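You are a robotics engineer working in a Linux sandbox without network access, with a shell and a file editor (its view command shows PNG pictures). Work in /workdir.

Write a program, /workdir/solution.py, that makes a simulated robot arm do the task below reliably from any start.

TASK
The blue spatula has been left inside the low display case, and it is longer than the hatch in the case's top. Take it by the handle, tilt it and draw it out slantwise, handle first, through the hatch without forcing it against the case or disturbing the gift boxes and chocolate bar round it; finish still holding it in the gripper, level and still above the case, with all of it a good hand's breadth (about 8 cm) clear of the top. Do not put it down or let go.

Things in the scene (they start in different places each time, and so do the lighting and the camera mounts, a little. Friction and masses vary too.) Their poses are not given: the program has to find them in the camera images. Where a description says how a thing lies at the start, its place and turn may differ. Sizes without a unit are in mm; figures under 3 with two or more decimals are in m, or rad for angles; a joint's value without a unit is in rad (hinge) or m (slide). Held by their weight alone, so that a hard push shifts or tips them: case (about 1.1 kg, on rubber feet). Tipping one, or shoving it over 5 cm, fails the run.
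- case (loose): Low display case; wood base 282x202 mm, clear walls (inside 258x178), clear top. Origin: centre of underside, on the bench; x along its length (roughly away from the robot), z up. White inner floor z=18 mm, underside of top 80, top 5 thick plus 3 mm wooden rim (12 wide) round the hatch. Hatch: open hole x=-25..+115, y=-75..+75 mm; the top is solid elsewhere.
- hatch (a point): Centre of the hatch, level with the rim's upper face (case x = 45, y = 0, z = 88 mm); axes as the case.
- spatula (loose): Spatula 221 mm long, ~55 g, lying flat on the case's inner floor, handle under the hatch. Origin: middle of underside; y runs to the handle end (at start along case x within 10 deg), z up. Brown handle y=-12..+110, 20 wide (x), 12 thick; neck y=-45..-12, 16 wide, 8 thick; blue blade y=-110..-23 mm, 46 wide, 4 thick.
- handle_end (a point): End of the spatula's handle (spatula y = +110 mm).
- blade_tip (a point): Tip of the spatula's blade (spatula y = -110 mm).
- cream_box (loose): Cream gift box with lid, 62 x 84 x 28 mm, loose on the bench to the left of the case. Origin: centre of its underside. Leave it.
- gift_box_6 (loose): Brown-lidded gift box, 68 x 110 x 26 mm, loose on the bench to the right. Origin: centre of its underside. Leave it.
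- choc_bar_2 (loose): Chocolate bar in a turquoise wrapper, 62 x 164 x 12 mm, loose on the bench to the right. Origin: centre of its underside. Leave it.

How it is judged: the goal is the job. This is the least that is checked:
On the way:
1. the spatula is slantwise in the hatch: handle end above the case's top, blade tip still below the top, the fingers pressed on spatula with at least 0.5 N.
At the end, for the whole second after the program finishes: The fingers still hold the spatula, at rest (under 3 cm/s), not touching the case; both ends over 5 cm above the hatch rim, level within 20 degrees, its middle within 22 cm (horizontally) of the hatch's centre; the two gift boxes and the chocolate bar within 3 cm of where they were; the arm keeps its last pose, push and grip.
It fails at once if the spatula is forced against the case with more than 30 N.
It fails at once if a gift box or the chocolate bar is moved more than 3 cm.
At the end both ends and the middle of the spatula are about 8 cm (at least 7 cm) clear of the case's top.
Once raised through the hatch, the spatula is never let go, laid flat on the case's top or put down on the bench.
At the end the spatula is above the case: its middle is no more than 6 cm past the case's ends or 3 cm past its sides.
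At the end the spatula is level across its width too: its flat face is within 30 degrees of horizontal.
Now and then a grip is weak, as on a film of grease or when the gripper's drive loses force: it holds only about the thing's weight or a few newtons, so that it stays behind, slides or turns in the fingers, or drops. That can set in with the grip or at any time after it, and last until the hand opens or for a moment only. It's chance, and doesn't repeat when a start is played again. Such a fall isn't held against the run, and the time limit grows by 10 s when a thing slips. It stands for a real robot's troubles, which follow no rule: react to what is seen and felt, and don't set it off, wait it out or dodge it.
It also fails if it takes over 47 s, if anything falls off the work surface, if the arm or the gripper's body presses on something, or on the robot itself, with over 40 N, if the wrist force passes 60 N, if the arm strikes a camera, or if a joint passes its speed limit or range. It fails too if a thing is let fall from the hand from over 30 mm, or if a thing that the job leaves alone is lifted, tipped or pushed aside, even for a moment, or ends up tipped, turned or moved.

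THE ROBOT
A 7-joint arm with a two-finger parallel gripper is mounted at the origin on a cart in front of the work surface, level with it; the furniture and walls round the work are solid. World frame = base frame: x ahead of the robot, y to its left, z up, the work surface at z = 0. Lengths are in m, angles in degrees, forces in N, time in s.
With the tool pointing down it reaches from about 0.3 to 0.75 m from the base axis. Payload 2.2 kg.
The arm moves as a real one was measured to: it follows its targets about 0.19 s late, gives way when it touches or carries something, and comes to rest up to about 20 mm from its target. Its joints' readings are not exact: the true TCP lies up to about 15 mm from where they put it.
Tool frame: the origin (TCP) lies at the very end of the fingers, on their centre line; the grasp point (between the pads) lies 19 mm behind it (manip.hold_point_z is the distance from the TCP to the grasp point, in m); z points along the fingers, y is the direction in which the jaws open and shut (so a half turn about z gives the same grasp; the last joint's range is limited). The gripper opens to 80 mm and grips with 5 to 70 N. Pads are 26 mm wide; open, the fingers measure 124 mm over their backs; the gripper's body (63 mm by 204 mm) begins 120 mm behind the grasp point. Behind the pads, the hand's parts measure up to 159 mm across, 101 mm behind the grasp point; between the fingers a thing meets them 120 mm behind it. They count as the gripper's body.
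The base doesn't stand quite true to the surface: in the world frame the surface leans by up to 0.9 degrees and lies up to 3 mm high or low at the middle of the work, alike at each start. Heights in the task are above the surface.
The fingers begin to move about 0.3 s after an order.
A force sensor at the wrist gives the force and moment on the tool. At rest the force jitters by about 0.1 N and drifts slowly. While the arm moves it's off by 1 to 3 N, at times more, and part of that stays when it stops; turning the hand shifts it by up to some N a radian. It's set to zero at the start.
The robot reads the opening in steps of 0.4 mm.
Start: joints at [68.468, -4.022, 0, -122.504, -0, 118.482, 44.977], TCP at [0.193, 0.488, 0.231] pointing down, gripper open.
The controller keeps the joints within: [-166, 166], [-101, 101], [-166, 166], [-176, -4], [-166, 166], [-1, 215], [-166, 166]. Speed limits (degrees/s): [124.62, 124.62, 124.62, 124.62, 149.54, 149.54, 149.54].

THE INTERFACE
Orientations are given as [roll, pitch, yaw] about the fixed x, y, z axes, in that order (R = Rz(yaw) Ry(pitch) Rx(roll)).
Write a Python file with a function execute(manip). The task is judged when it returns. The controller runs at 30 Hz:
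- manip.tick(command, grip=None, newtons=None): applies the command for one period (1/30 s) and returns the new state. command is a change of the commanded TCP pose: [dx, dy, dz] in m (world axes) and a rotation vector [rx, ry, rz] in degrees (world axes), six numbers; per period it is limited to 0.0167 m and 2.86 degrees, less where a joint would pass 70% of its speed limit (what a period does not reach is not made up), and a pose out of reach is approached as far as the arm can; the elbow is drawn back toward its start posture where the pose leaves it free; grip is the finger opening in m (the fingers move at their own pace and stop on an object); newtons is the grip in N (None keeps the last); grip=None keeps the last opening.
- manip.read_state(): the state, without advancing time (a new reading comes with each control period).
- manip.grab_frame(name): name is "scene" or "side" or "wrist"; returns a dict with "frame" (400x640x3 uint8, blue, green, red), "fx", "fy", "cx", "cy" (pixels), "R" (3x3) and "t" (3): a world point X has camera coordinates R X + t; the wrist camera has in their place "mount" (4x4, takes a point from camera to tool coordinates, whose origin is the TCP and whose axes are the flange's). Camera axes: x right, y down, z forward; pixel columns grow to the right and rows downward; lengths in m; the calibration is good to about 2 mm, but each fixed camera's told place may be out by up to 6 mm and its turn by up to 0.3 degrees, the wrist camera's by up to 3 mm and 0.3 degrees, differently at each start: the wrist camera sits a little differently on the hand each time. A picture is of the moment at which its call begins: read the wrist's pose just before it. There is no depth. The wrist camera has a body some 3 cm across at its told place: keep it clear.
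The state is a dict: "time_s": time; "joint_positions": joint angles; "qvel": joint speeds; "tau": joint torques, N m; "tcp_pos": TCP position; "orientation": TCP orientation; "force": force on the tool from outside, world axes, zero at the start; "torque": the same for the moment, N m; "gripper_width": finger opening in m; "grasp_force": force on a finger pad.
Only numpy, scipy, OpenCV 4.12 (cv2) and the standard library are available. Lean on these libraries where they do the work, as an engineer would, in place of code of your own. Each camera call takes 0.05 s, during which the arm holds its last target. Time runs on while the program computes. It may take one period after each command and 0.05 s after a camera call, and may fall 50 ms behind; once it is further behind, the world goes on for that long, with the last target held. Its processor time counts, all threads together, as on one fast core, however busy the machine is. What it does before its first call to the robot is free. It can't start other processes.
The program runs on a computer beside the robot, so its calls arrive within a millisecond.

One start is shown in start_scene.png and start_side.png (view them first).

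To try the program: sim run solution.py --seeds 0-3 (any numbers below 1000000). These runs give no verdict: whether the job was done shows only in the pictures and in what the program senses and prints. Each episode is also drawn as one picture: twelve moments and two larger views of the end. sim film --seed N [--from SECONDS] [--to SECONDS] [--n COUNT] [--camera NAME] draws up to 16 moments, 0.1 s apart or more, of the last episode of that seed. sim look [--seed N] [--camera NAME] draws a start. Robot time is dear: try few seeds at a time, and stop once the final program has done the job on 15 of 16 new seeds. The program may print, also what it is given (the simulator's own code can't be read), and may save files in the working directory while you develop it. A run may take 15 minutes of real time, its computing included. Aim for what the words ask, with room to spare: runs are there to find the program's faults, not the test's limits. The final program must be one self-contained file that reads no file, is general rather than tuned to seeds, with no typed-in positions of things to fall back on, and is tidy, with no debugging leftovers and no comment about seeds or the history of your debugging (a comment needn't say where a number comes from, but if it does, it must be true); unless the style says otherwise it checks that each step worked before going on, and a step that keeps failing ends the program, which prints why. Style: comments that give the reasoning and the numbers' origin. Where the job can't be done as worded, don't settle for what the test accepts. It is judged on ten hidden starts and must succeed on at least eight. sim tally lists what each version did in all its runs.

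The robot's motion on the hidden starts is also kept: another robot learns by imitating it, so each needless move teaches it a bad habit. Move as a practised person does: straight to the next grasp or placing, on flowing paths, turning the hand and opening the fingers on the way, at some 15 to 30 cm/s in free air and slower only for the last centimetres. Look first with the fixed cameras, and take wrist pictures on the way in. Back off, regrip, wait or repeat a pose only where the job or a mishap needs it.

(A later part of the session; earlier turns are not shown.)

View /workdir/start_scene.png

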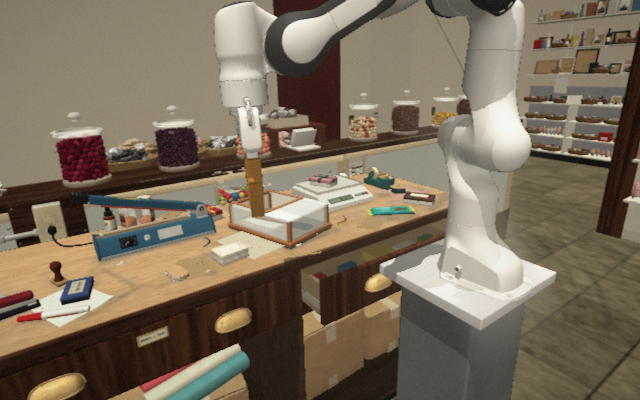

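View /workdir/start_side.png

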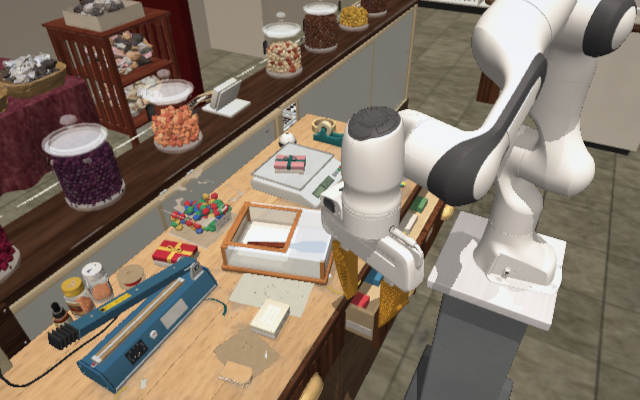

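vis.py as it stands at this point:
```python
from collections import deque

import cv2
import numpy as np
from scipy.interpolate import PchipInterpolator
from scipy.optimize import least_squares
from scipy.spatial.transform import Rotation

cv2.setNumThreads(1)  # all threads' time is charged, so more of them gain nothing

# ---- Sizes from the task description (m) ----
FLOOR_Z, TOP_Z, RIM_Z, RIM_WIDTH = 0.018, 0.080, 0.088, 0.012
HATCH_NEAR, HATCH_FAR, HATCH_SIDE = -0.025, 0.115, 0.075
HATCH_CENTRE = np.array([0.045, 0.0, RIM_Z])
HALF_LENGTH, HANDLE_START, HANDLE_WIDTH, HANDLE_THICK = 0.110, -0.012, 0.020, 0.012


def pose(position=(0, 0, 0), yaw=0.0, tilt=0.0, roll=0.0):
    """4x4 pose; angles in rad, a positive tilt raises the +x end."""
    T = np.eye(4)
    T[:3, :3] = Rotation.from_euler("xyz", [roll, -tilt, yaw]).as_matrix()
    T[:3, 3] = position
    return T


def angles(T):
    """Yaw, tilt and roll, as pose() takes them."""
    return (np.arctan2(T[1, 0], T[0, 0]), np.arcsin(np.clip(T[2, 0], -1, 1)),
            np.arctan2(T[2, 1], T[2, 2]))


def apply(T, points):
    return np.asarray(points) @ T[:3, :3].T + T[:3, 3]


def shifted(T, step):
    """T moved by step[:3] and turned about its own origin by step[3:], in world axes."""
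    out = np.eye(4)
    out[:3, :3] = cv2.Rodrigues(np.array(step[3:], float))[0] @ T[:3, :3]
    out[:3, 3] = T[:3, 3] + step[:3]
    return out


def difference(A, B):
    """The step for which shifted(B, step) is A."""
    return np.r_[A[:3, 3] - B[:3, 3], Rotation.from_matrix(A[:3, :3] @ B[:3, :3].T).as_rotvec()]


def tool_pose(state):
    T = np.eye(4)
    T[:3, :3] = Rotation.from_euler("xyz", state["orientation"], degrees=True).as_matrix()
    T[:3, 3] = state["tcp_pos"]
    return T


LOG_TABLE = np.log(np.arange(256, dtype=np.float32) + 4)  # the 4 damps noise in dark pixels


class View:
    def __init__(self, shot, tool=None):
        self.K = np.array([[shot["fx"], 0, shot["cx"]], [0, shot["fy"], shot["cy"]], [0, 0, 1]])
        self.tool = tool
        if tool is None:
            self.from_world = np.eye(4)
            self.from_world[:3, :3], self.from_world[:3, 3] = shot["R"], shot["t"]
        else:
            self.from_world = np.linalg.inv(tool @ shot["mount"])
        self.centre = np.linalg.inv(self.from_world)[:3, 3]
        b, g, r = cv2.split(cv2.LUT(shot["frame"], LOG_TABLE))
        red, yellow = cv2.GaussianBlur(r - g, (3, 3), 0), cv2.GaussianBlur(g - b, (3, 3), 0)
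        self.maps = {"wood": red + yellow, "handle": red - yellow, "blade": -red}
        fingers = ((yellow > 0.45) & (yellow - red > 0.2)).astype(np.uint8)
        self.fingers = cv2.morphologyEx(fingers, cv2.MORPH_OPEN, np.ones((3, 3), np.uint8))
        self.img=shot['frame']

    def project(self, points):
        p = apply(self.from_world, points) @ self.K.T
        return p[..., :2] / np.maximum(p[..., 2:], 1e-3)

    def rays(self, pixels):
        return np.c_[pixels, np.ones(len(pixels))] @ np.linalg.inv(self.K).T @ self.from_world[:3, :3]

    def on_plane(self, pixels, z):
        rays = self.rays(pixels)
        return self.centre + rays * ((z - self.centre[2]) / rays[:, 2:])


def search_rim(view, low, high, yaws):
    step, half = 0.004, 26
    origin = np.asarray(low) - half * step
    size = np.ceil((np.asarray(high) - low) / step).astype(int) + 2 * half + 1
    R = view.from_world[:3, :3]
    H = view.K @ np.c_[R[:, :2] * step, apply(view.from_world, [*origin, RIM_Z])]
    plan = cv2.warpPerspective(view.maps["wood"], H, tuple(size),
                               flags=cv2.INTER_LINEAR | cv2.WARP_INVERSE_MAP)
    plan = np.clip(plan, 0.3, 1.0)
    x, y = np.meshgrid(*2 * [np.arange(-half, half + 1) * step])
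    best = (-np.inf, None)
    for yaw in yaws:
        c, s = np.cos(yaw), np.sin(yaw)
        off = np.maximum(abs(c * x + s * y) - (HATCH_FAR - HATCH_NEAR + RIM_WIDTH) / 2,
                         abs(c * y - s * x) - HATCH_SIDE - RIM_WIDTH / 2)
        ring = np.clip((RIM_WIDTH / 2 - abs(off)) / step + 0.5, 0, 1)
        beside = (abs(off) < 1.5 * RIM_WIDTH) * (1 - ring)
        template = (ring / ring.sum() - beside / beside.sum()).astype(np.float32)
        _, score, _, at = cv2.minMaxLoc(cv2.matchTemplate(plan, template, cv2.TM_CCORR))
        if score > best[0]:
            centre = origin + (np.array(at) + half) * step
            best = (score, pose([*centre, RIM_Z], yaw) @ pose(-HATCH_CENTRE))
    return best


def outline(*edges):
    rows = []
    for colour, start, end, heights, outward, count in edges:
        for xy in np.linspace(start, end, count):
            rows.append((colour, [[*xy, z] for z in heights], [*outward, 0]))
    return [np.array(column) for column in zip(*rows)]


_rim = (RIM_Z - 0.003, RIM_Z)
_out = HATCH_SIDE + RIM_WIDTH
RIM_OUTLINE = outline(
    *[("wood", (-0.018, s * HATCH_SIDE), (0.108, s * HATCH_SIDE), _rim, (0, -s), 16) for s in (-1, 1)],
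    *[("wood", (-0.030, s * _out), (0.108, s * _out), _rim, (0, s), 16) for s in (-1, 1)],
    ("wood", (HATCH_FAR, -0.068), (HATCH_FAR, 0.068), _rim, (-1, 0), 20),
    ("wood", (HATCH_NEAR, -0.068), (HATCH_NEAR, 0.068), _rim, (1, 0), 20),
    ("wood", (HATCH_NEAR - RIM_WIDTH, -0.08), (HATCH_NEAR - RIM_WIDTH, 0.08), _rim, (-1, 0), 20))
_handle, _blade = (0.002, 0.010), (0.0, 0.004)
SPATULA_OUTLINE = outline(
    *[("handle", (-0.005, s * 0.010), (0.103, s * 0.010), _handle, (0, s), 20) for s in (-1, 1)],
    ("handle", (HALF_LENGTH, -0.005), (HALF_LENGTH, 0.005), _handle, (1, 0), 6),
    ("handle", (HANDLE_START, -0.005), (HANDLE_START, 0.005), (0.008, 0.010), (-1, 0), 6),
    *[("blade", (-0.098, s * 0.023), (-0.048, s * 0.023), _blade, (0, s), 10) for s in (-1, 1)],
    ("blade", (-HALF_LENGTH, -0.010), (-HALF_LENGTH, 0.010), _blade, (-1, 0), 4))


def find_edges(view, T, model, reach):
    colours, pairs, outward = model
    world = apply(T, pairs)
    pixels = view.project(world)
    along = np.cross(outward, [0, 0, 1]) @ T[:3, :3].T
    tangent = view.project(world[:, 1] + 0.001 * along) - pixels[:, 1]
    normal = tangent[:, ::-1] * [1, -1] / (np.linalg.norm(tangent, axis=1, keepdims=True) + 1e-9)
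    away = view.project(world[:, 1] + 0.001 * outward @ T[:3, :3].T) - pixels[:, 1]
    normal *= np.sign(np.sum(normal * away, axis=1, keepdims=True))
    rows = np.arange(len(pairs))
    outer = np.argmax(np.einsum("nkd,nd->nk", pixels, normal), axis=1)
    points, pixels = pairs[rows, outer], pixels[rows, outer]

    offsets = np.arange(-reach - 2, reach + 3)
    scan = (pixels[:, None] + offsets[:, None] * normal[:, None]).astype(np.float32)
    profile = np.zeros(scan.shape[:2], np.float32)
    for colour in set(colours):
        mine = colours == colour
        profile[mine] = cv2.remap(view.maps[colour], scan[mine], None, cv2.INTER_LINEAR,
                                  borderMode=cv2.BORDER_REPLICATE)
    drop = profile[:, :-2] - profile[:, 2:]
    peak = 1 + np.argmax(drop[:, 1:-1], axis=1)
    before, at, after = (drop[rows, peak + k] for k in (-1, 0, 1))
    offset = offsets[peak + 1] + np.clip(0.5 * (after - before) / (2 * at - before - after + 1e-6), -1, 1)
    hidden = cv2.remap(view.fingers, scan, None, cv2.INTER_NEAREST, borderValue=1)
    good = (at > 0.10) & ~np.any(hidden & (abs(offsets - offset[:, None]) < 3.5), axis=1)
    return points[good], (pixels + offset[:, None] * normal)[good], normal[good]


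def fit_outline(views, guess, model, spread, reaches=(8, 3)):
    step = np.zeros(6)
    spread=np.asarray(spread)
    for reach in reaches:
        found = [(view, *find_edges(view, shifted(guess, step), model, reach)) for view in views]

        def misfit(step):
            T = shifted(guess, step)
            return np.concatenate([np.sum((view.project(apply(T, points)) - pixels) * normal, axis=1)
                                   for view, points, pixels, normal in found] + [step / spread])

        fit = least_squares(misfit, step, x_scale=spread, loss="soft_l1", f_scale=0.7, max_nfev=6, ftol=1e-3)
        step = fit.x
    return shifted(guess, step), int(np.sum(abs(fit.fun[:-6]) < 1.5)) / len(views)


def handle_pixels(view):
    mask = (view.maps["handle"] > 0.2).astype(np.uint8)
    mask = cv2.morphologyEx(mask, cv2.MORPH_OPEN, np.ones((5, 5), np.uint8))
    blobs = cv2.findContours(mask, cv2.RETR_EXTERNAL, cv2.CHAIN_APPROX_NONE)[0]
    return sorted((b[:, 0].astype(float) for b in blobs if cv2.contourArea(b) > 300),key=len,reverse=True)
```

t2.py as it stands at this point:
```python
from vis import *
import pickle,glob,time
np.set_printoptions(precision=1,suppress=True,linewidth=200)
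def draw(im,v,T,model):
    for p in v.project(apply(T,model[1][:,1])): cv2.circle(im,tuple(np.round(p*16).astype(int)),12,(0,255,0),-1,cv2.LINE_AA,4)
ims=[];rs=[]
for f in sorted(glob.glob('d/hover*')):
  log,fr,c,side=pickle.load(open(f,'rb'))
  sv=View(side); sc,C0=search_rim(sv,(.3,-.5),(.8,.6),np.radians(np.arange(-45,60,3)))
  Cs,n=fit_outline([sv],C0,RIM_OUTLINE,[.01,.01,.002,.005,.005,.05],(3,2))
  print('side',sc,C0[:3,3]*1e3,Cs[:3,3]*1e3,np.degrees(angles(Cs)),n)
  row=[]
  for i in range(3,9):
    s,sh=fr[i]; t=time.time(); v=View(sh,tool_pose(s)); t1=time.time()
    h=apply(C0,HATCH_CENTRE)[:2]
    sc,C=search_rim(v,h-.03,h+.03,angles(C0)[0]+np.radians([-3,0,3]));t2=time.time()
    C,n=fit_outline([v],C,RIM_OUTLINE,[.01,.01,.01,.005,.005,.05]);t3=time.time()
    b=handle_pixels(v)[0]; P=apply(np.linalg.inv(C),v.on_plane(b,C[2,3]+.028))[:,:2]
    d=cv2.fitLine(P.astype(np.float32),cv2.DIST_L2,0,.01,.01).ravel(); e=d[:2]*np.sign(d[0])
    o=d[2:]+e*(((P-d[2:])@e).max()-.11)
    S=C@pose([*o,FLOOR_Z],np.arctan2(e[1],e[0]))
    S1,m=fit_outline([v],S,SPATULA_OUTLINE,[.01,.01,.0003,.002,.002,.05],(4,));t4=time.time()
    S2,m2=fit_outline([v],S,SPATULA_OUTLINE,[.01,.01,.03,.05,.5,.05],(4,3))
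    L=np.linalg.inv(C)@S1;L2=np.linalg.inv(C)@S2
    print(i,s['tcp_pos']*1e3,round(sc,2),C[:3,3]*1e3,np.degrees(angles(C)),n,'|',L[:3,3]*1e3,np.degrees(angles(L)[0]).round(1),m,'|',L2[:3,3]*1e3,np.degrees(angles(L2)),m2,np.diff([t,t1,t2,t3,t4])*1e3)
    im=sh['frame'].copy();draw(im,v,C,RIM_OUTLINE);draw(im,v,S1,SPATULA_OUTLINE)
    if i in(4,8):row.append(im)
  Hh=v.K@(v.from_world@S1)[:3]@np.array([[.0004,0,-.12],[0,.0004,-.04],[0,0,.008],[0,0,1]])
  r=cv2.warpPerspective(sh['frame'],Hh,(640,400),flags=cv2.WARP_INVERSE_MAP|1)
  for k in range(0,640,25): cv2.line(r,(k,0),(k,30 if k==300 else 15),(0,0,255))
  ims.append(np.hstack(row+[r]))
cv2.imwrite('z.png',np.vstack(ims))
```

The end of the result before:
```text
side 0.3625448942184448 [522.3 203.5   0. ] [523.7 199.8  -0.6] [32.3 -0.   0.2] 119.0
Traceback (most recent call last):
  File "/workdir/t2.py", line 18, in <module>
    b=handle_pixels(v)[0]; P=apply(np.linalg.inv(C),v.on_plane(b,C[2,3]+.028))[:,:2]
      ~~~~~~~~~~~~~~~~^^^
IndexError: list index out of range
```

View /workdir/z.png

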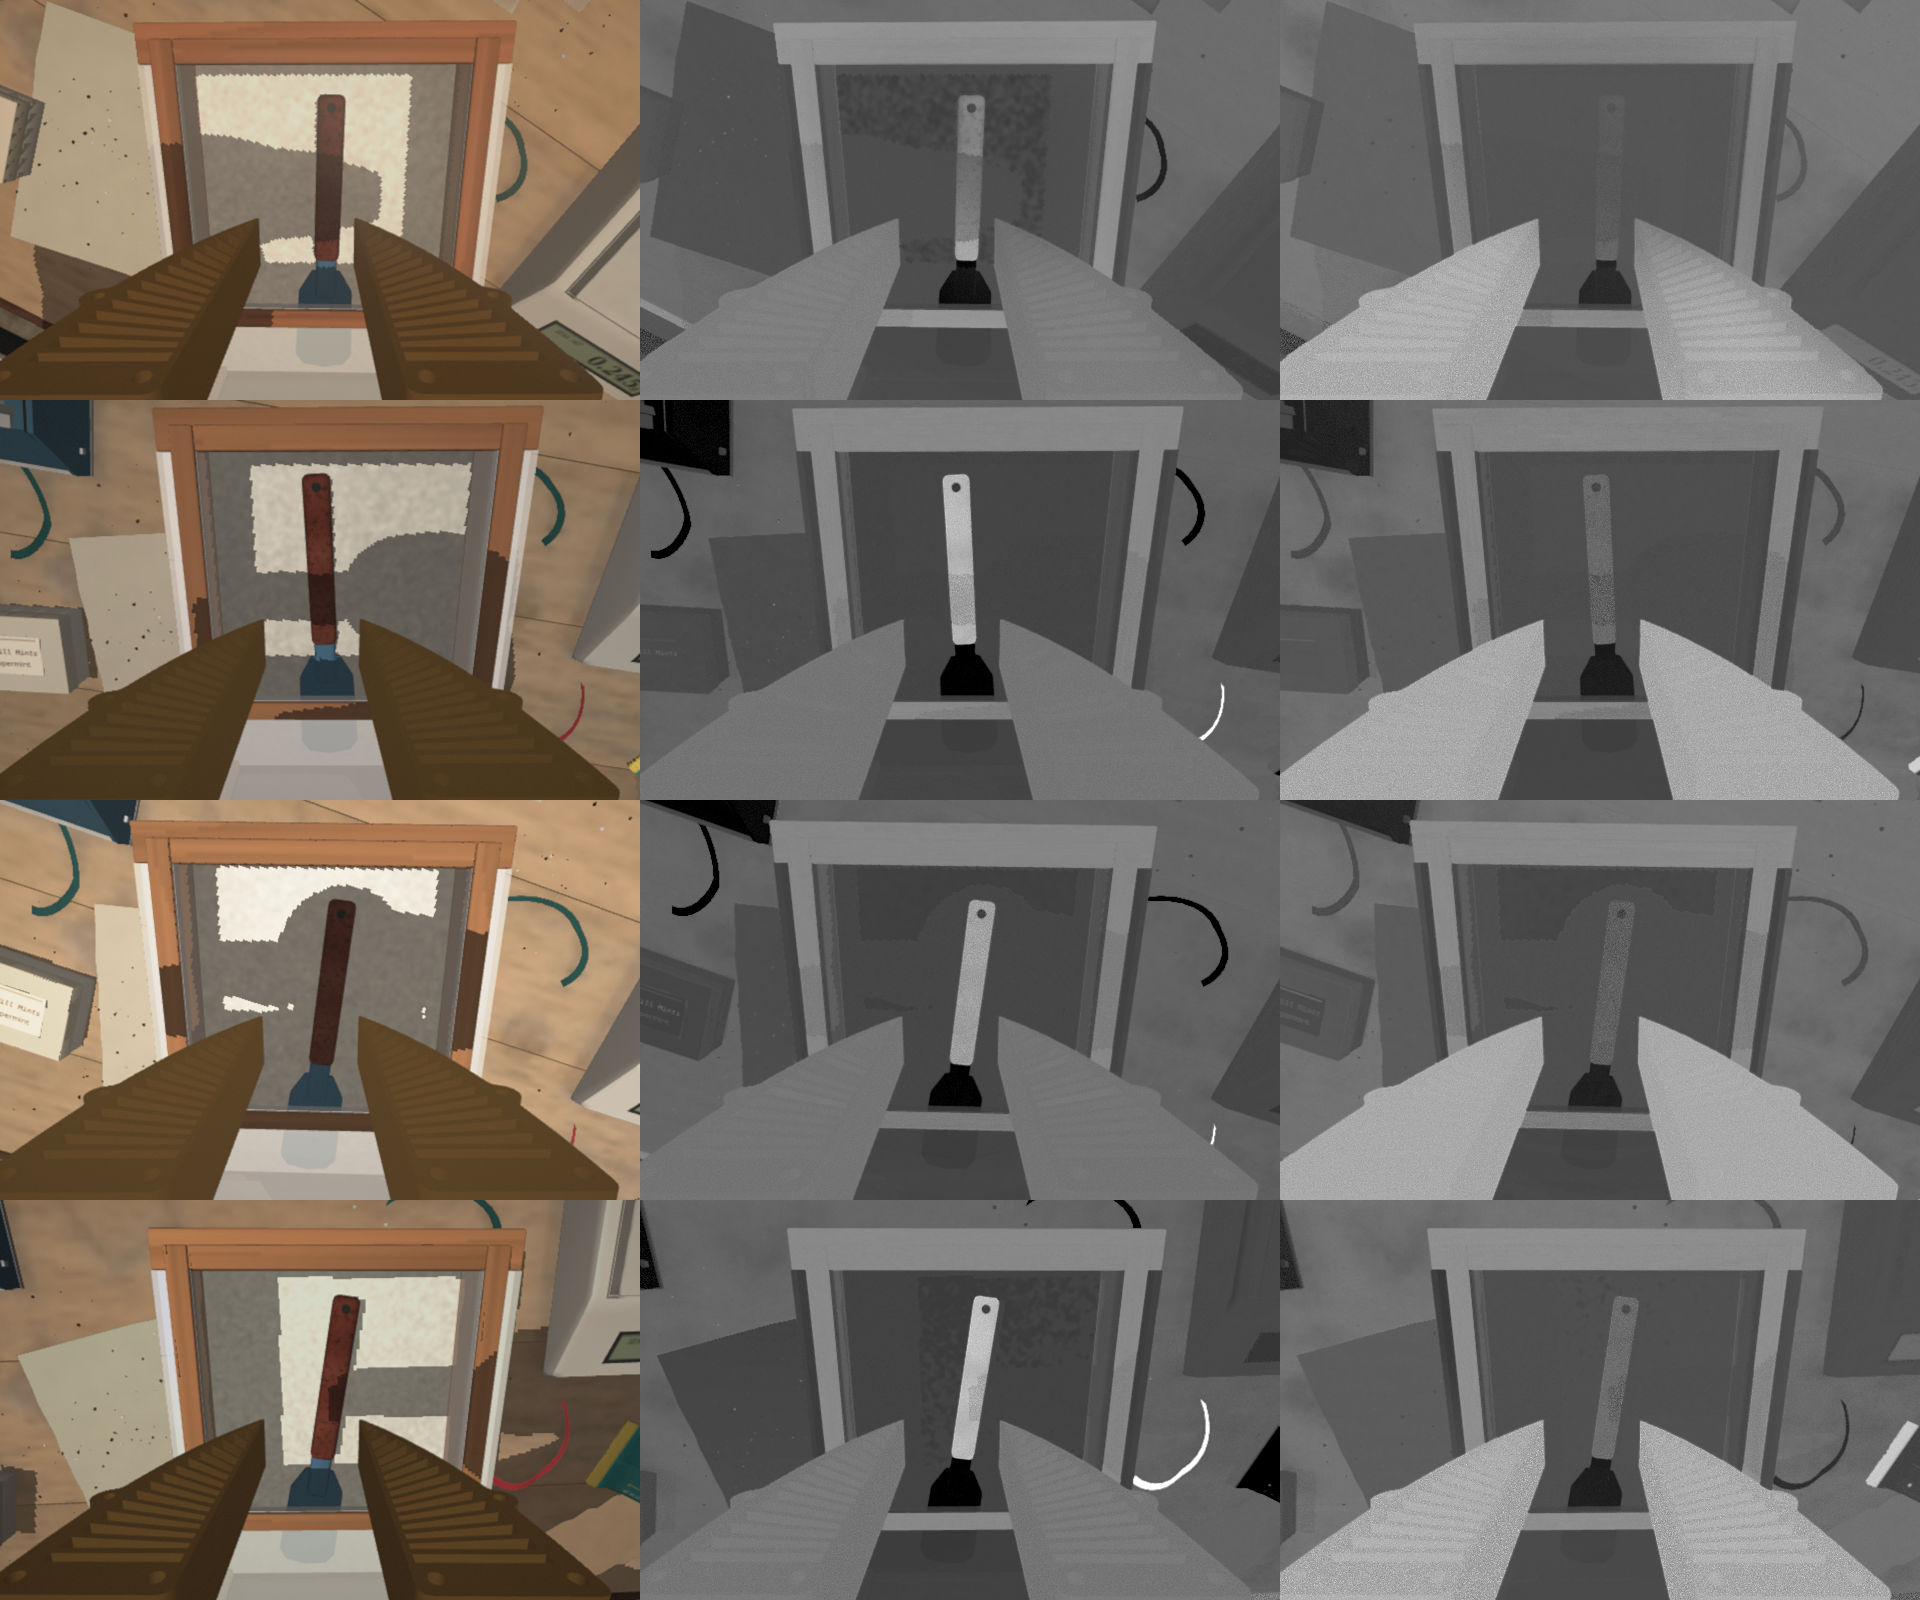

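```bash
cd /workdir; python3 -c "
from vis import *
import pickle,glob
for k,f in enumerate(sorted(glob.glob('d/hover*'))):
  log,fr,c,_=pickle.load(open(f,'rb'))
  im=fr[7][1]['frame']; L=cv2.blur(np.log(im.astype(np.float32)+4),(5,5))
  a=L[...,2]-L[...,1]; b=L[...,1]-L[...,0]
  hx=[(331,328,326),(317,321,323),(338,328,324),(343,332,325)][k]
  P={'h1':(hx[0],135),'h2':(hx[1],205),'h3':(hx[2],238),'rim':(330,50 if k!=1 else 40),'rimL':(175,195),'fing':(200,330),'fing2':(420,280),'floor':(230,110),'blade':(320,290),'bench':(590,20)}
  print({n:(round(float(a[v,u]),2),round(float(b[v,u]),2)) for n,(u,v) in P.items()})
"
```

```text
{'h1': (0.34, 0.15), 'h2': (0.29, 0.15), 'h3': (0.32, 0.15), 'rim': (0.41, 0.33), 'rimL': (0.4, 0.33), 'fing': (0.33, 0.54), 'fing2': (0.31, 0.5), 'floor': (0.05, 0.13), 'blade': (-0.21, -0.09), 'bench': (0.25, 0.31)}
{'h1': (0.62, 0.21), 'h2': (0.46, 0.18), 'h3': (0.58, 0.23), 'rim': (0.37, 0.36), 'rimL': (0.07, 0.08), 'fing': (0.28, 0.54), 'fing2': (0.28, 0.54), 'floor': (0.04, 0.08), 'blade': (-0.31, -0.15), 'bench': (0.2, 0.26)}
{'h1': (0.51, 0.17), 'h2': (0.5, 0.18), 'h3': (0.46, 0.2), 'rim': (0.37, 0.39), 'rimL': (0.32, 0.32), 'fing': (0.28, 0.53), 'fing2': (0.29, 0.56), 'floor': (0.02, 0.06), 'blade': (-0.29, -0.14), 'bench': (0.2, 0.28)}
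{'h1': (0.66, 0.23), 'h2': (0.54, 0.21), 'h3': (0.62, 0.24), 'rim': (0.38, 0.4), 'rimL': (-0.0, 0.02), 'fing': (0.29, 0.54), 'fing2': (0.3, 0.55), 'floor': (0.03, 0.09), 'blade': (-0.31, -0.14), 'bench': (0.06, 0.09)}
```

```bash
cd /workdir; python3 - <<'E'
s=open('vis.py').read()
s=s.replace('''        self.maps = {"wood": red + yellow, "handle": red - yellow, "blade": -red}
        fingers = ((yellow > 0.45) & (yellow - red > 0.2)).astype(np.uint8)
''','''        few_red, few_yellow = red[::8, ::8], yellow[::8, ::8]
        grey = (abs(few_red - 0.03) < 0.10) & (abs(few_yellow - 0.05) < 0.18)
        if grey.any():
            red, yellow = red - np.median(few_red[grey]), yellow - np.median(few_yellow[grey])
        self.maps = {"wood": red + yellow, "handle": red - 1.5 * np.maximum(yellow, 0), "blade": -red}
        fingers = ((yellow > 0.3) & (yellow - red > 0.06)).astype(np.uint8)
''').replace('np.clip(plan, 0.3, 1.0)','np.clip(plan, 0.2, 0.9)').replace('["handle"] > 0.2','["handle"] > 0.13')
open('vis.py','w').write(s)
E
sed -i 's/row+\[r\]/row+[r,cv2.merge([v.fingers*255,(v.maps["handle"]>.13).astype(np.uint8)*255,np.clip(v.maps["handle"]*400+100,0,255).astype(np.uint8)])]/; s/if i in(4,8)/if i in(4,)/' t2.py; python3 t2.py
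```

View /workdir/z.png

```text
side 0.31782934069633484 [522.3 203.5   0. ] [523.7 199.8  -0.6] [32.3 -0.   0.2] 119.0
3 [424.2 304.9 192.1] 0.14 [538.5 201.6   8.2] [32.7  2.  -1.4] 103.0 | [-10.1   0.4  17.9] -1.4 32.0 | [-9.9 -1.2 14.4] [-2.1 -1.4  0.7] 32.0 [96.8 10.6 17.9 11.3]
4 [506.7 240.  177.3] 0.15 [535.6 199.7   8.1] [32.7  1.1 -0.7] 103.0 | [-9.4 -1.2 17.9] -1.3 30.0 | [-8.6 -3.1 12.4] [ 0.3  9.1 -7. ] 31.0 [119.2  10.9  18.9  11.2]
5 [545.1 215.4 169.2] 0.17 [534.3 198.6   7.6] [32.8  0.4 -0.2] 89.0 | [-8.9 -2.8 17.7] -1.0 25.0 | [-8.1 -1.9 18.4] [-1.5 -7.7  5.7] 32.0 [ 6.7 11.5 16.2 10.5]
6 [547.5 218.2 168.5] 0.17 [534.3 198.4   7.6] [32.8  0.4 -0.1] 83.0 | [-8.8 -3.5 17.7] -0.5 25.0 | [-9.6 -3.  11. ] [-1.2 -0.2 -0.4] 28.0 [ 6.2 10.8 19.2 10.8]
7 [550.5 219.4 107.3] 0.16 [534.3 199.3   7. ] [32.9  0.8 -0.4] 61.0 | [-62.2   0.6  17.9] -2.9 8.0 | [-63.7  -1.4 -10.2] [-1.6  6.8 -4.6] 17.0 [22.3 11.7 19.4  7.6]
8 [549.5 220.1  57.8] 0.16 [531.4 201.5   4.6] [33.1 -0.2 -0.3] 34.0 | [-59.6  -1.7  17.9] -2.8 10.0 | [-59.4  -3.7  -1.6] [-1.6  7.3 -4.8] 22.0 [ 7.7 11.  16.4  8.9]
side 0.3177925944328308 [523.6 257.    0. ] [526.6 248.5  -5.8] [ 9.9 -0.4  0.8] 115.0
3 [427.8 328.3 191. ] 0.14 [545.9 240.3   8.5] [10.   1.8 -0.4] 82.0 | [-3.1 11.9 17.8] 2.7 6.0 | [ -1.1  -9.5 -48. ] [ 0.7 -6.1  1. ] 46.0 [ 7.2 11.9 21.4 10.9]
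4 [514.  274.7 176.6] 0.2 [544.2 238.2   7.1] [10.   2.  -0.5] 97.0 | [-2.5 11.4 17.5] 2.8 31.0 | [-2.5 10.3 11.1] [ 3.   1.  -5.7] 52.0 [ 6.3 12.  19.2  7.9]
5 [553.6 254.4 168.4] 0.18 [542.7 237.3   8.1] [10.1  0.9 -0.2] 87.0 | [-1.9 11.2 17. ] 2.8 48.0 | [-2.1 11.5 14.7] [ 2.8 -6.5  1.6] 51.0 [ 6.5 11.3 16.1  9.6]
6 [555.6 258.4 167.7] 0.18 [543.2 237.1   7.8] [10.1  1.2 -0.2] 85.0 | [-2.2 11.8 17. ] 2.2 40.0 | [-2.6 12.  14.1] [ 2.4 -6.2  1.8] 49.0 [ 6.4 11.  18.7 10. ]
7 [556.6 260.  106.8] 0.15 [541.  237.9   8.5] [10.2  0.3 -0. ] 59.0 | [-1.3 11.2 14.1] 2.8 49.0 | [-1.4 11.3 13.6] [ 2.8 -4.8  1.1] 51.0 [ 6.9 11.4 19.  10.9]
8 [556.  259.7  57.4] 0.16 [541.3 236.2   4. ] [10.6  0.4  1.3] 38.0 | [-1.9 14.6 17.7] 2.2 45.0 | [-1.9 14.9 17.7] [ 2.2 -3.4  1.6] 46.0 [ 6.9 11.2 21.   8.6]
side 0.33144599199295044 [525.2 262.1   0. ] [525.2 262.1   0.3] [17.2  0.  -0.3] 102.0
3 [428.1 337.4 191.2] 0.15 [537.7 263.8   8.4] [17.7  1.5 -0.9] 83.0 | [-11.5  -1.2  17.6] -6.3 12.0 | [-10.1  -6.2   2.4] [-4.8  7.  -4.5] 28.0 [ 8.2 11.4 19.8  8.1]
4 [514.7 287.8 176.4] 0.22 [536.1 262.1   8.5] [18.   1.3 -0.4] 92.0 | [-11.3  -1.9  17.1] -6.2 25.0 | [-11.9  -4.    8.2] [-5.2  4.1 -8.4] 46.0 [ 7.2 11.3 16.6 10.5]
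5 [554.6 269.  168.4] 0.18 [535.2 261.    8.3] [18.   0.8 -0.2] 78.0 | [-10.8  -2.   17.2] -6.2 45.0 | [-11.6  -2.1  14. ] [-6.6 -7.9 -0.3] 51.0 [ 7.  11.5 15.3  9.7]
6 [556.5 273.3 167.6] 0.18 [535.3 260.9   8.3] [18.   0.7 -0.2] 77.0 | [-10.7  -1.9  17.3] -6.4 47.0 | [-11.8  -2.5  12.6] [-6.6 -5.1 -4.3] 52.0 [ 6.4 10.9 17.9  9.7]
7 [557.  274.7 106.8] 0.15 [534.2 261.3   7.6] [18.   0.5 -0. ] 55.0 | [-10.9  -2.2  15.4] -5.7 34.0 | [-11.6  -2.2  13.7] [-6.3 -5.6 -1.9] 49.0 [ 7.  11.3 21.5 12. ]
8 [556.5 274.2  57.4] 0.14 [534.7 258.7   2.4] [18.2  0.3  0. ] 38.0 | [-11.6   1.5  18. ] -6.0 42.0 | [-11.5   0.8  19.6] [ -6.    2.9 -11.7] 55.0 [ 6.5 12.8 24.5 11.2]
side 0.3302777409553528 [495.1 230.4   0. ] [497.4 228.3  -0.9] [-2.3  0.   0.2] 97.0
3 [411.4 312.6 192.2] 0.18 [505.9 212.5   6. ] [-2.2  1.5 -0.2] 79.0 | [-6.1  5.6 17.5] -8.2 12.0 | [-5.9  1.7 16.8] [ -8.1  -1.5 -34.7] 48.0 [ 7.2 17.5 38.8 13.7]
4 [487.9 247.6 176.8] 0.26 [504.3 212.5   6.3] [-2.   1.4  0. ] 101.0 | [-6.3  5.  16.1] -8.2 15.0 | [-6.4  3.8 10.2] [-8.3 -0.4 -4.8] 52.0 [57.4 10.7 20.3 12.2]
5 [522.6 224.2 169.3] 0.22 [503.1 211.9   5.8] [-1.8  1.1 -0. ] 90.0 | [-6.   5.2 17. ] -8.3 31.0 | [-6.6  4.8 14.2] [-8.8 -8.4 -2.6] 52.0 [ 6.5 11.2 31.9 19.8]
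6 [524.8 225.9 168.7] 0.22 [503.  211.9   5.8] [-1.8  1.1 -0. ] 86.0 | [-6.   5.2 17. ] -8.2 36.0 | [-6.5  4.7 14.3] [-8.8 -8.7 -2.6] 52.0 [ 8.  17.1 30.4 16.3]
7 [529.2 227.  107.4] 0.2 [500.9 213.    6.3] [-1.7  0.3 -0.1] 55.0 | [-5.6  4.5 13.5] -7.7 31.0 | [-5.9  3.5 12.8] [ -8.2   0.2 -14.4] 54.0 [ 9.6 16.  30.4 11.8]
8 [528.3 227.4  57.8] 0.18 [500.5 214.1   4.7] [-1.6  0.6 -1.1] 38.0 | [-5.9  4.2 15.1] -7.8 30.0 | [-6.2  4.  14.9] [-8.3 -6.1 -0.7] 44.0 [ 7.5 11.  18.9 11.4]
```

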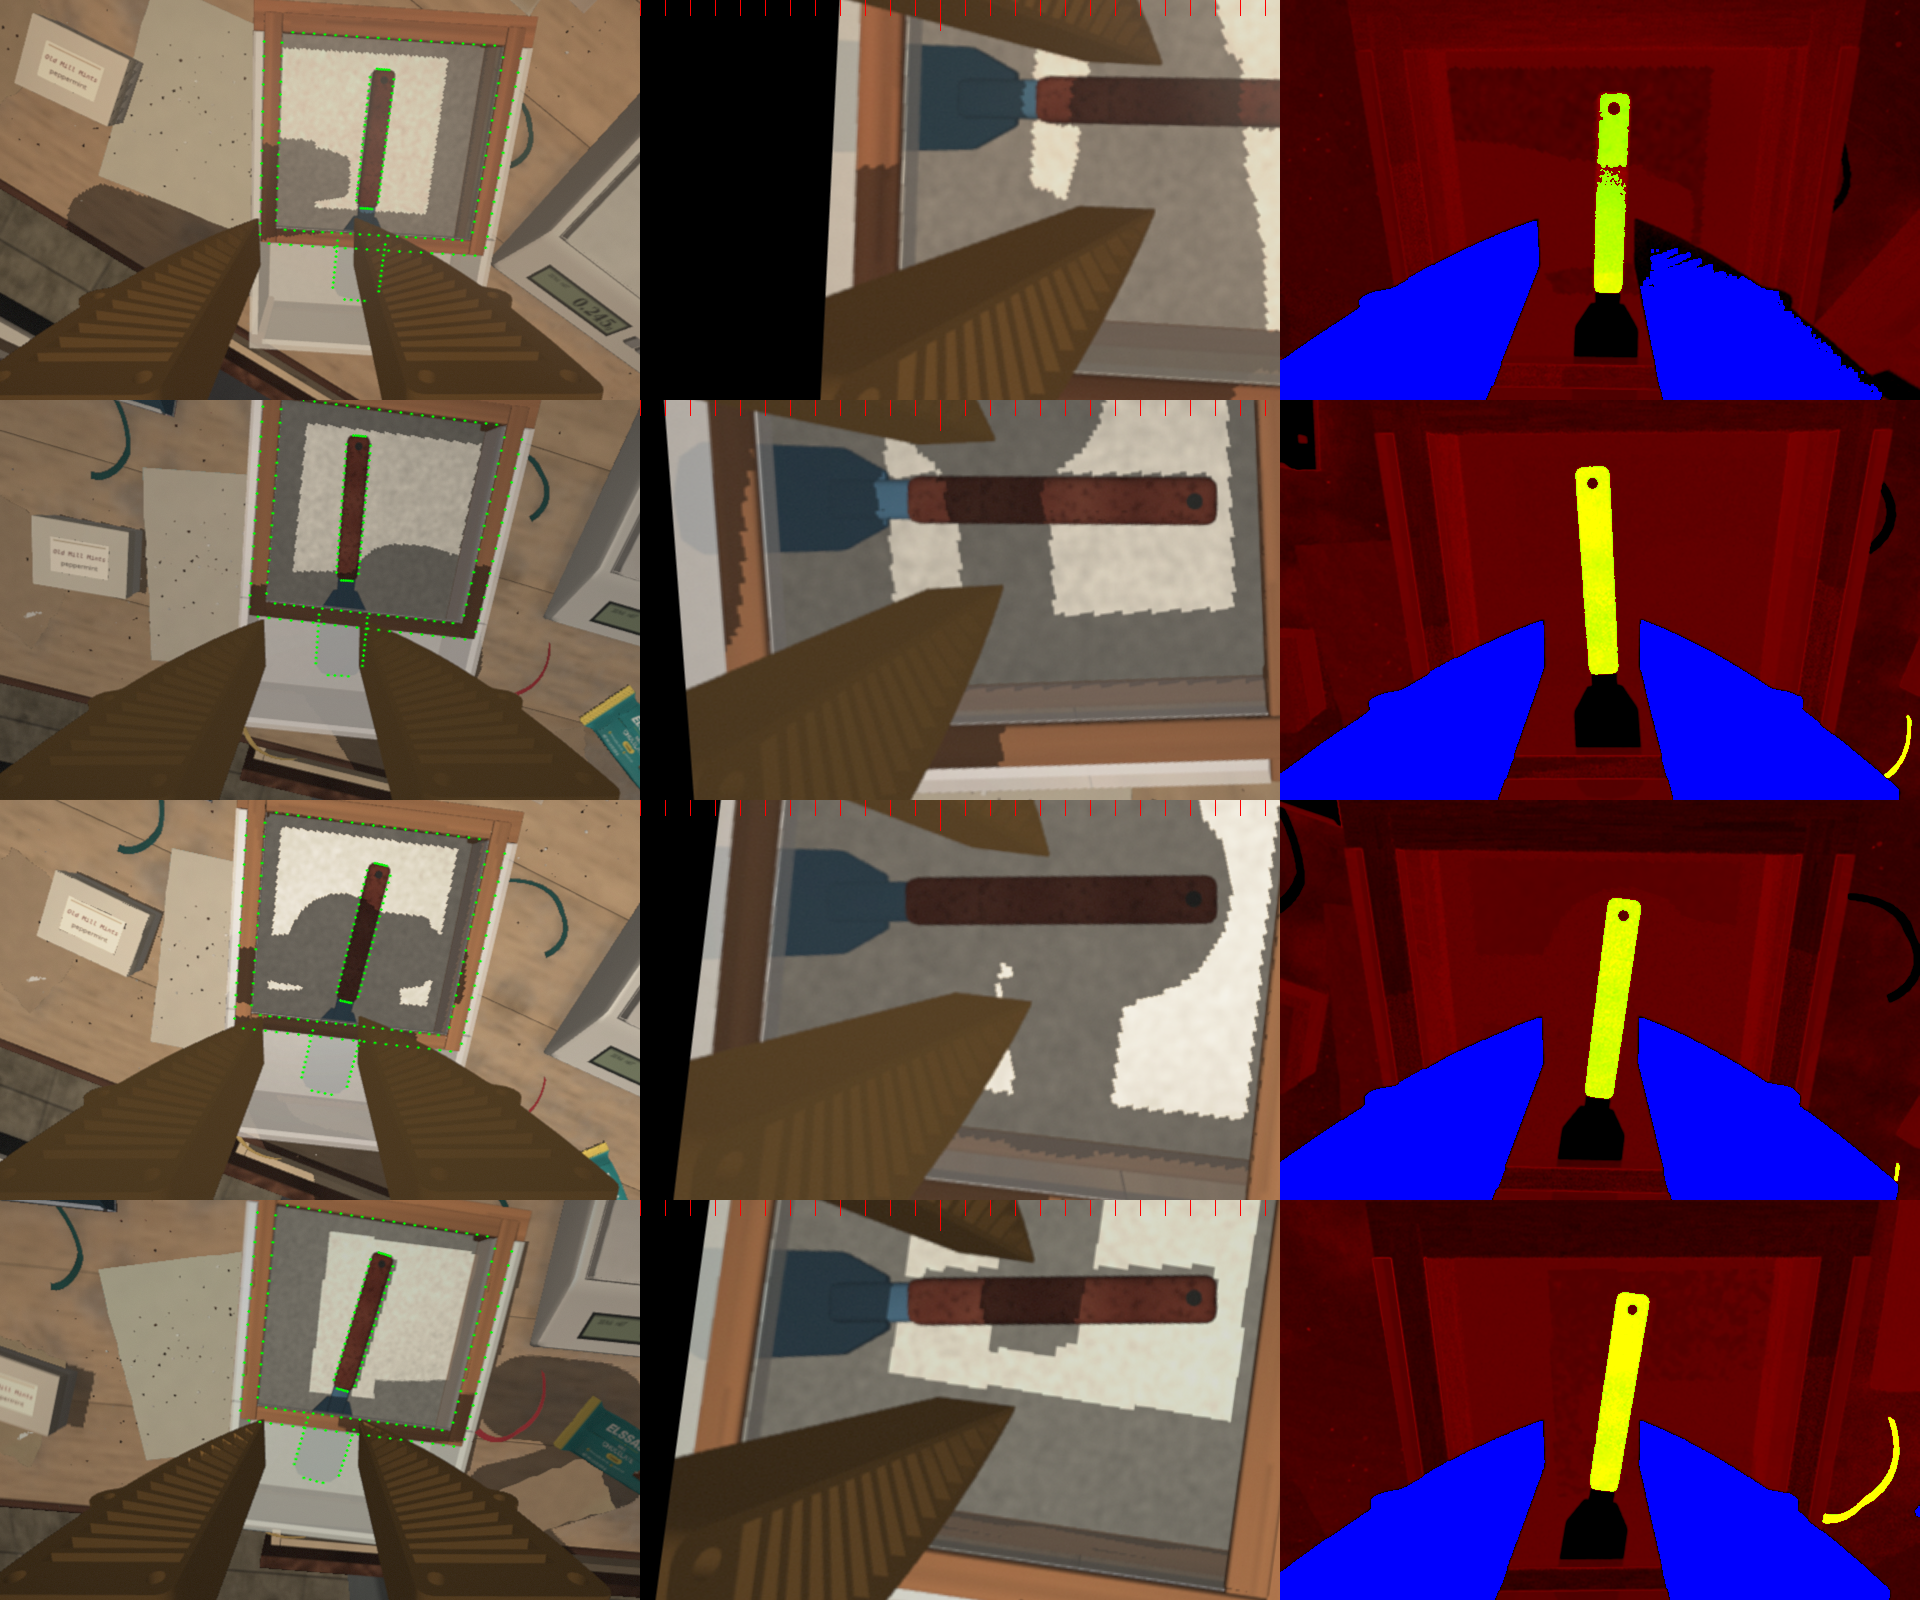

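```bash
cd /workdir; cat > t3.py <<'E'
from vis import *
import pickle,glob,time
np.set_printoptions(precision=1,suppress=True,linewidth=220)
for f in sorted(glob.glob('d/hover*')):
  log,fr,c,side=pickle.load(open(f,'rb'))
  sv=View(side); sc,C0=search_rim(sv,(.3,-.5),(.8,.6),np.radians(np.arange(-45,60,3)))
  for i in (4,6,7,8):
    s,sh=fr[i]; v=View(sh,tool_pose(s))
    h=apply(C0,HATCH_CENTRE)[:2]
    sc,C=search_rim(v,h-.03,h+.03,angles(C0)[0]+np.radians([-3,0,3]))
    C,n=fit_outline([v],C,RIM_OUTLINE,[.01,.01,.01,.005,.005,.05],(8,4,3))
    p,px,nr=find_edges(v,C,RIM_OUTLINE,6)
    r=np.sum((px-v.project(apply(C,p)))*nr,1)
    out=[]
    for ax,val in ((1,-.087),(1,-.075),(1,.075),(1,.087),(0,.115),(0,-.025),(0,-.037)):
        m=abs(p[:,ax]-val)<1e-6
        out.append('%s:%.1f(%.1f,%d)'%(val,np.median(r[m]),np.std(r[m]),m.sum()) if m.any() else '-')
    print(i,C[2,3].round(4),*out)
    if i==8: print(r[abs(p[:,0]-.115)<1e-6])
im=fr[8][1]['frame']
cv2.imwrite('z.png',np.hstack([cv2.resize(im[:200,60:260],None,fx=4,fy=4,interpolation=cv2.INTER_NEAREST),cv2.resize(im[200:,220:420],None,fx=4,fy=4,interpolation=cv2.INTER_NEAREST)]))
E
python3 t3.py
```

View /workdir/z.png

```text
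4 0.0081 -0.087:-0.8(0.1,16) -0.075:-1.5(0.2,16) 0.075:-0.9(0.1,16) 0.087:-0.6(0.3,16) 0.115:-0.1(0.4,20) -0.025:-0.9(2.0,18) -0.037:-1.2(0.3,13)
6 0.0077 -0.087:-0.7(0.3,15) -0.075:-1.0(0.3,15) 0.075:-1.4(0.2,13) 0.087:-1.0(0.4,12) 0.115:-0.0(0.1,20) -0.025:-0.7(0.3,10) -0.037:-1.4(1.1,10)
7 0.007 -0.087:-1.0(0.3,13) -0.075:-1.6(0.3,13) 0.075:-2.2(0.1,11) 0.087:-1.1(0.3,11) 0.115:-0.0(0.1,20) -0.025:-1.2(0.3,10) -0.037:-1.4(1.1,10)
8 0.006 -0.087:5.0(1.2,12) -0.075:-7.0(0.4,5) 0.075:-1.9(0.6,10) 0.087:-2.0(0.8,10) 0.115:-0.1(0.2,20) -0.025:-2.6(0.7,10) -0.037:-0.9(0.9,9)
[ 0.4  0.3  0.   0.2 -0.2 -0.1  0.1  0.1 -0.1 -0.3 -0.4 -0.3 -0.1 -0.1 -0.1 -0.2 -0.1 -0.2  0.1  0.1]
4 0.0072 -0.087:-0.6(0.1,16) -0.075:-1.9(0.1,16) 0.075:-0.9(0.1,16) 0.087:-0.3(0.2,16) 0.115:0.1(1.7,17) -0.025:-0.6(0.2,20) -0.037:-1.5(0.1,17)
6 0.0078 -0.087:-1.1(0.5,15) -0.075:-1.4(0.2,16) 0.075:-1.2(0.2,13) 0.087:-0.7(0.2,13) 0.115:0.0(0.0,20) -0.025:-0.8(0.1,10) -0.037:-1.2(0.1,9)
7 0.0073 -0.087:-1.1(0.2,14) -0.075:-2.1(0.1,14) 0.075:-1.7(0.2,12) 0.087:-1.0(0.1,11) 0.115:-0.0(0.1,20) -0.025:-1.6(0.1,10) -0.037:-1.2(0.2,9)
8 0.0055 -0.087:-1.6(0.8,13) -0.075:-1.2(0.6,13) - 0.087:6.1(0.3,10) 0.115:-0.1(0.4,20) -0.025:-3.2(1.3,10) -0.037:-0.1(1.4,9)
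[-0.3 -0.1  0.2 -0.1 -0.2 -0.1 -0.1 -0.  -0.1 -0.  -0.2 -0.1  0.1 -0.1  0.1 -0.   0.1 -0.   0.1  1.6]
4 0.0085 -0.087:-0.8(0.1,16) -0.075:-1.5(0.2,16) 0.075:-0.9(0.1,16) 0.087:-0.5(0.3,16) 0.115:-0.0(0.6,20) -0.025:-0.7(0.2,14) -0.037:-1.8(0.3,11)
6 0.0084 -0.087:-1.0(0.4,13) -0.075:-1.2(0.2,14) 0.075:-1.3(0.3,13) 0.087:-0.9(0.4,12) 0.115:0.1(0.1,20) -0.025:-0.8(0.2,10) -0.037:-1.9(0.2,9)
7 0.0073 -0.087:-1.0(0.2,12) -0.075:-1.8(0.2,12) 0.075:-2.0(0.1,11) 0.087:-0.9(0.2,11) 0.115:-0.0(0.1,20) -0.025:-1.8(0.2,10) -0.037:-1.2(0.2,10)
8 0.0025 -0.087:-1.4(0.9,11) -0.075:-0.8(0.6,11) - - 0.115:0.0(0.2,20) -0.025:-0.2(0.2,4) -0.037:6.5(0.6,10)
[-0.5 -0.2 -0.4 -0.4 -0.2 -0.1 -0.  -0.1 -0.   0.1  0.1  0.   0.1  0.1  0.1  0.1  0.   0.1  0.1  0.5]
4 0.0061 -0.087:-0.8(0.3,16) -0.075:-1.6(0.2,16) 0.075:-0.8(0.2,16) 0.087:-0.6(0.2,16) 0.115:-0.0(1.2,20) -0.025:-0.8(0.3,18) -0.037:-1.3(0.2,15)
6 0.0057 -0.087:-1.0(0.4,15) -0.075:-1.2(0.2,15) 0.075:-1.1(0.2,13) 0.087:-0.8(0.3,13) 0.115:0.0(0.1,20) -0.025:-0.8(0.1,10) -0.037:-1.3(0.1,9)
7 0.0052 -0.087:-1.0(0.3,13) -0.075:-2.0(0.1,13) 0.075:-1.6(0.2,11) 0.087:-1.0(0.1,10) 0.115:0.0(0.1,20) -0.025:-1.5(0.1,10) -0.037:-1.2(0.2,10)
8 0.0049 -0.087:-0.3(0.6,12) -0.075:-4.0(0.4,12) 0.075:-1.8(0.4,10) 0.087:-1.4(0.4,10) 0.115:-0.0(0.1,20) -0.025:-2.3(0.4,10) -0.037:-1.1(0.5,10)
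[-0.   0.  -0.1 -0.  -0.  -0.1 -0.1 -0.2  0.  -0.  -0.  -0.1 -0.1 -0.1 -0.1 -0.1  0.1 -0.  -0.   0. ]
```

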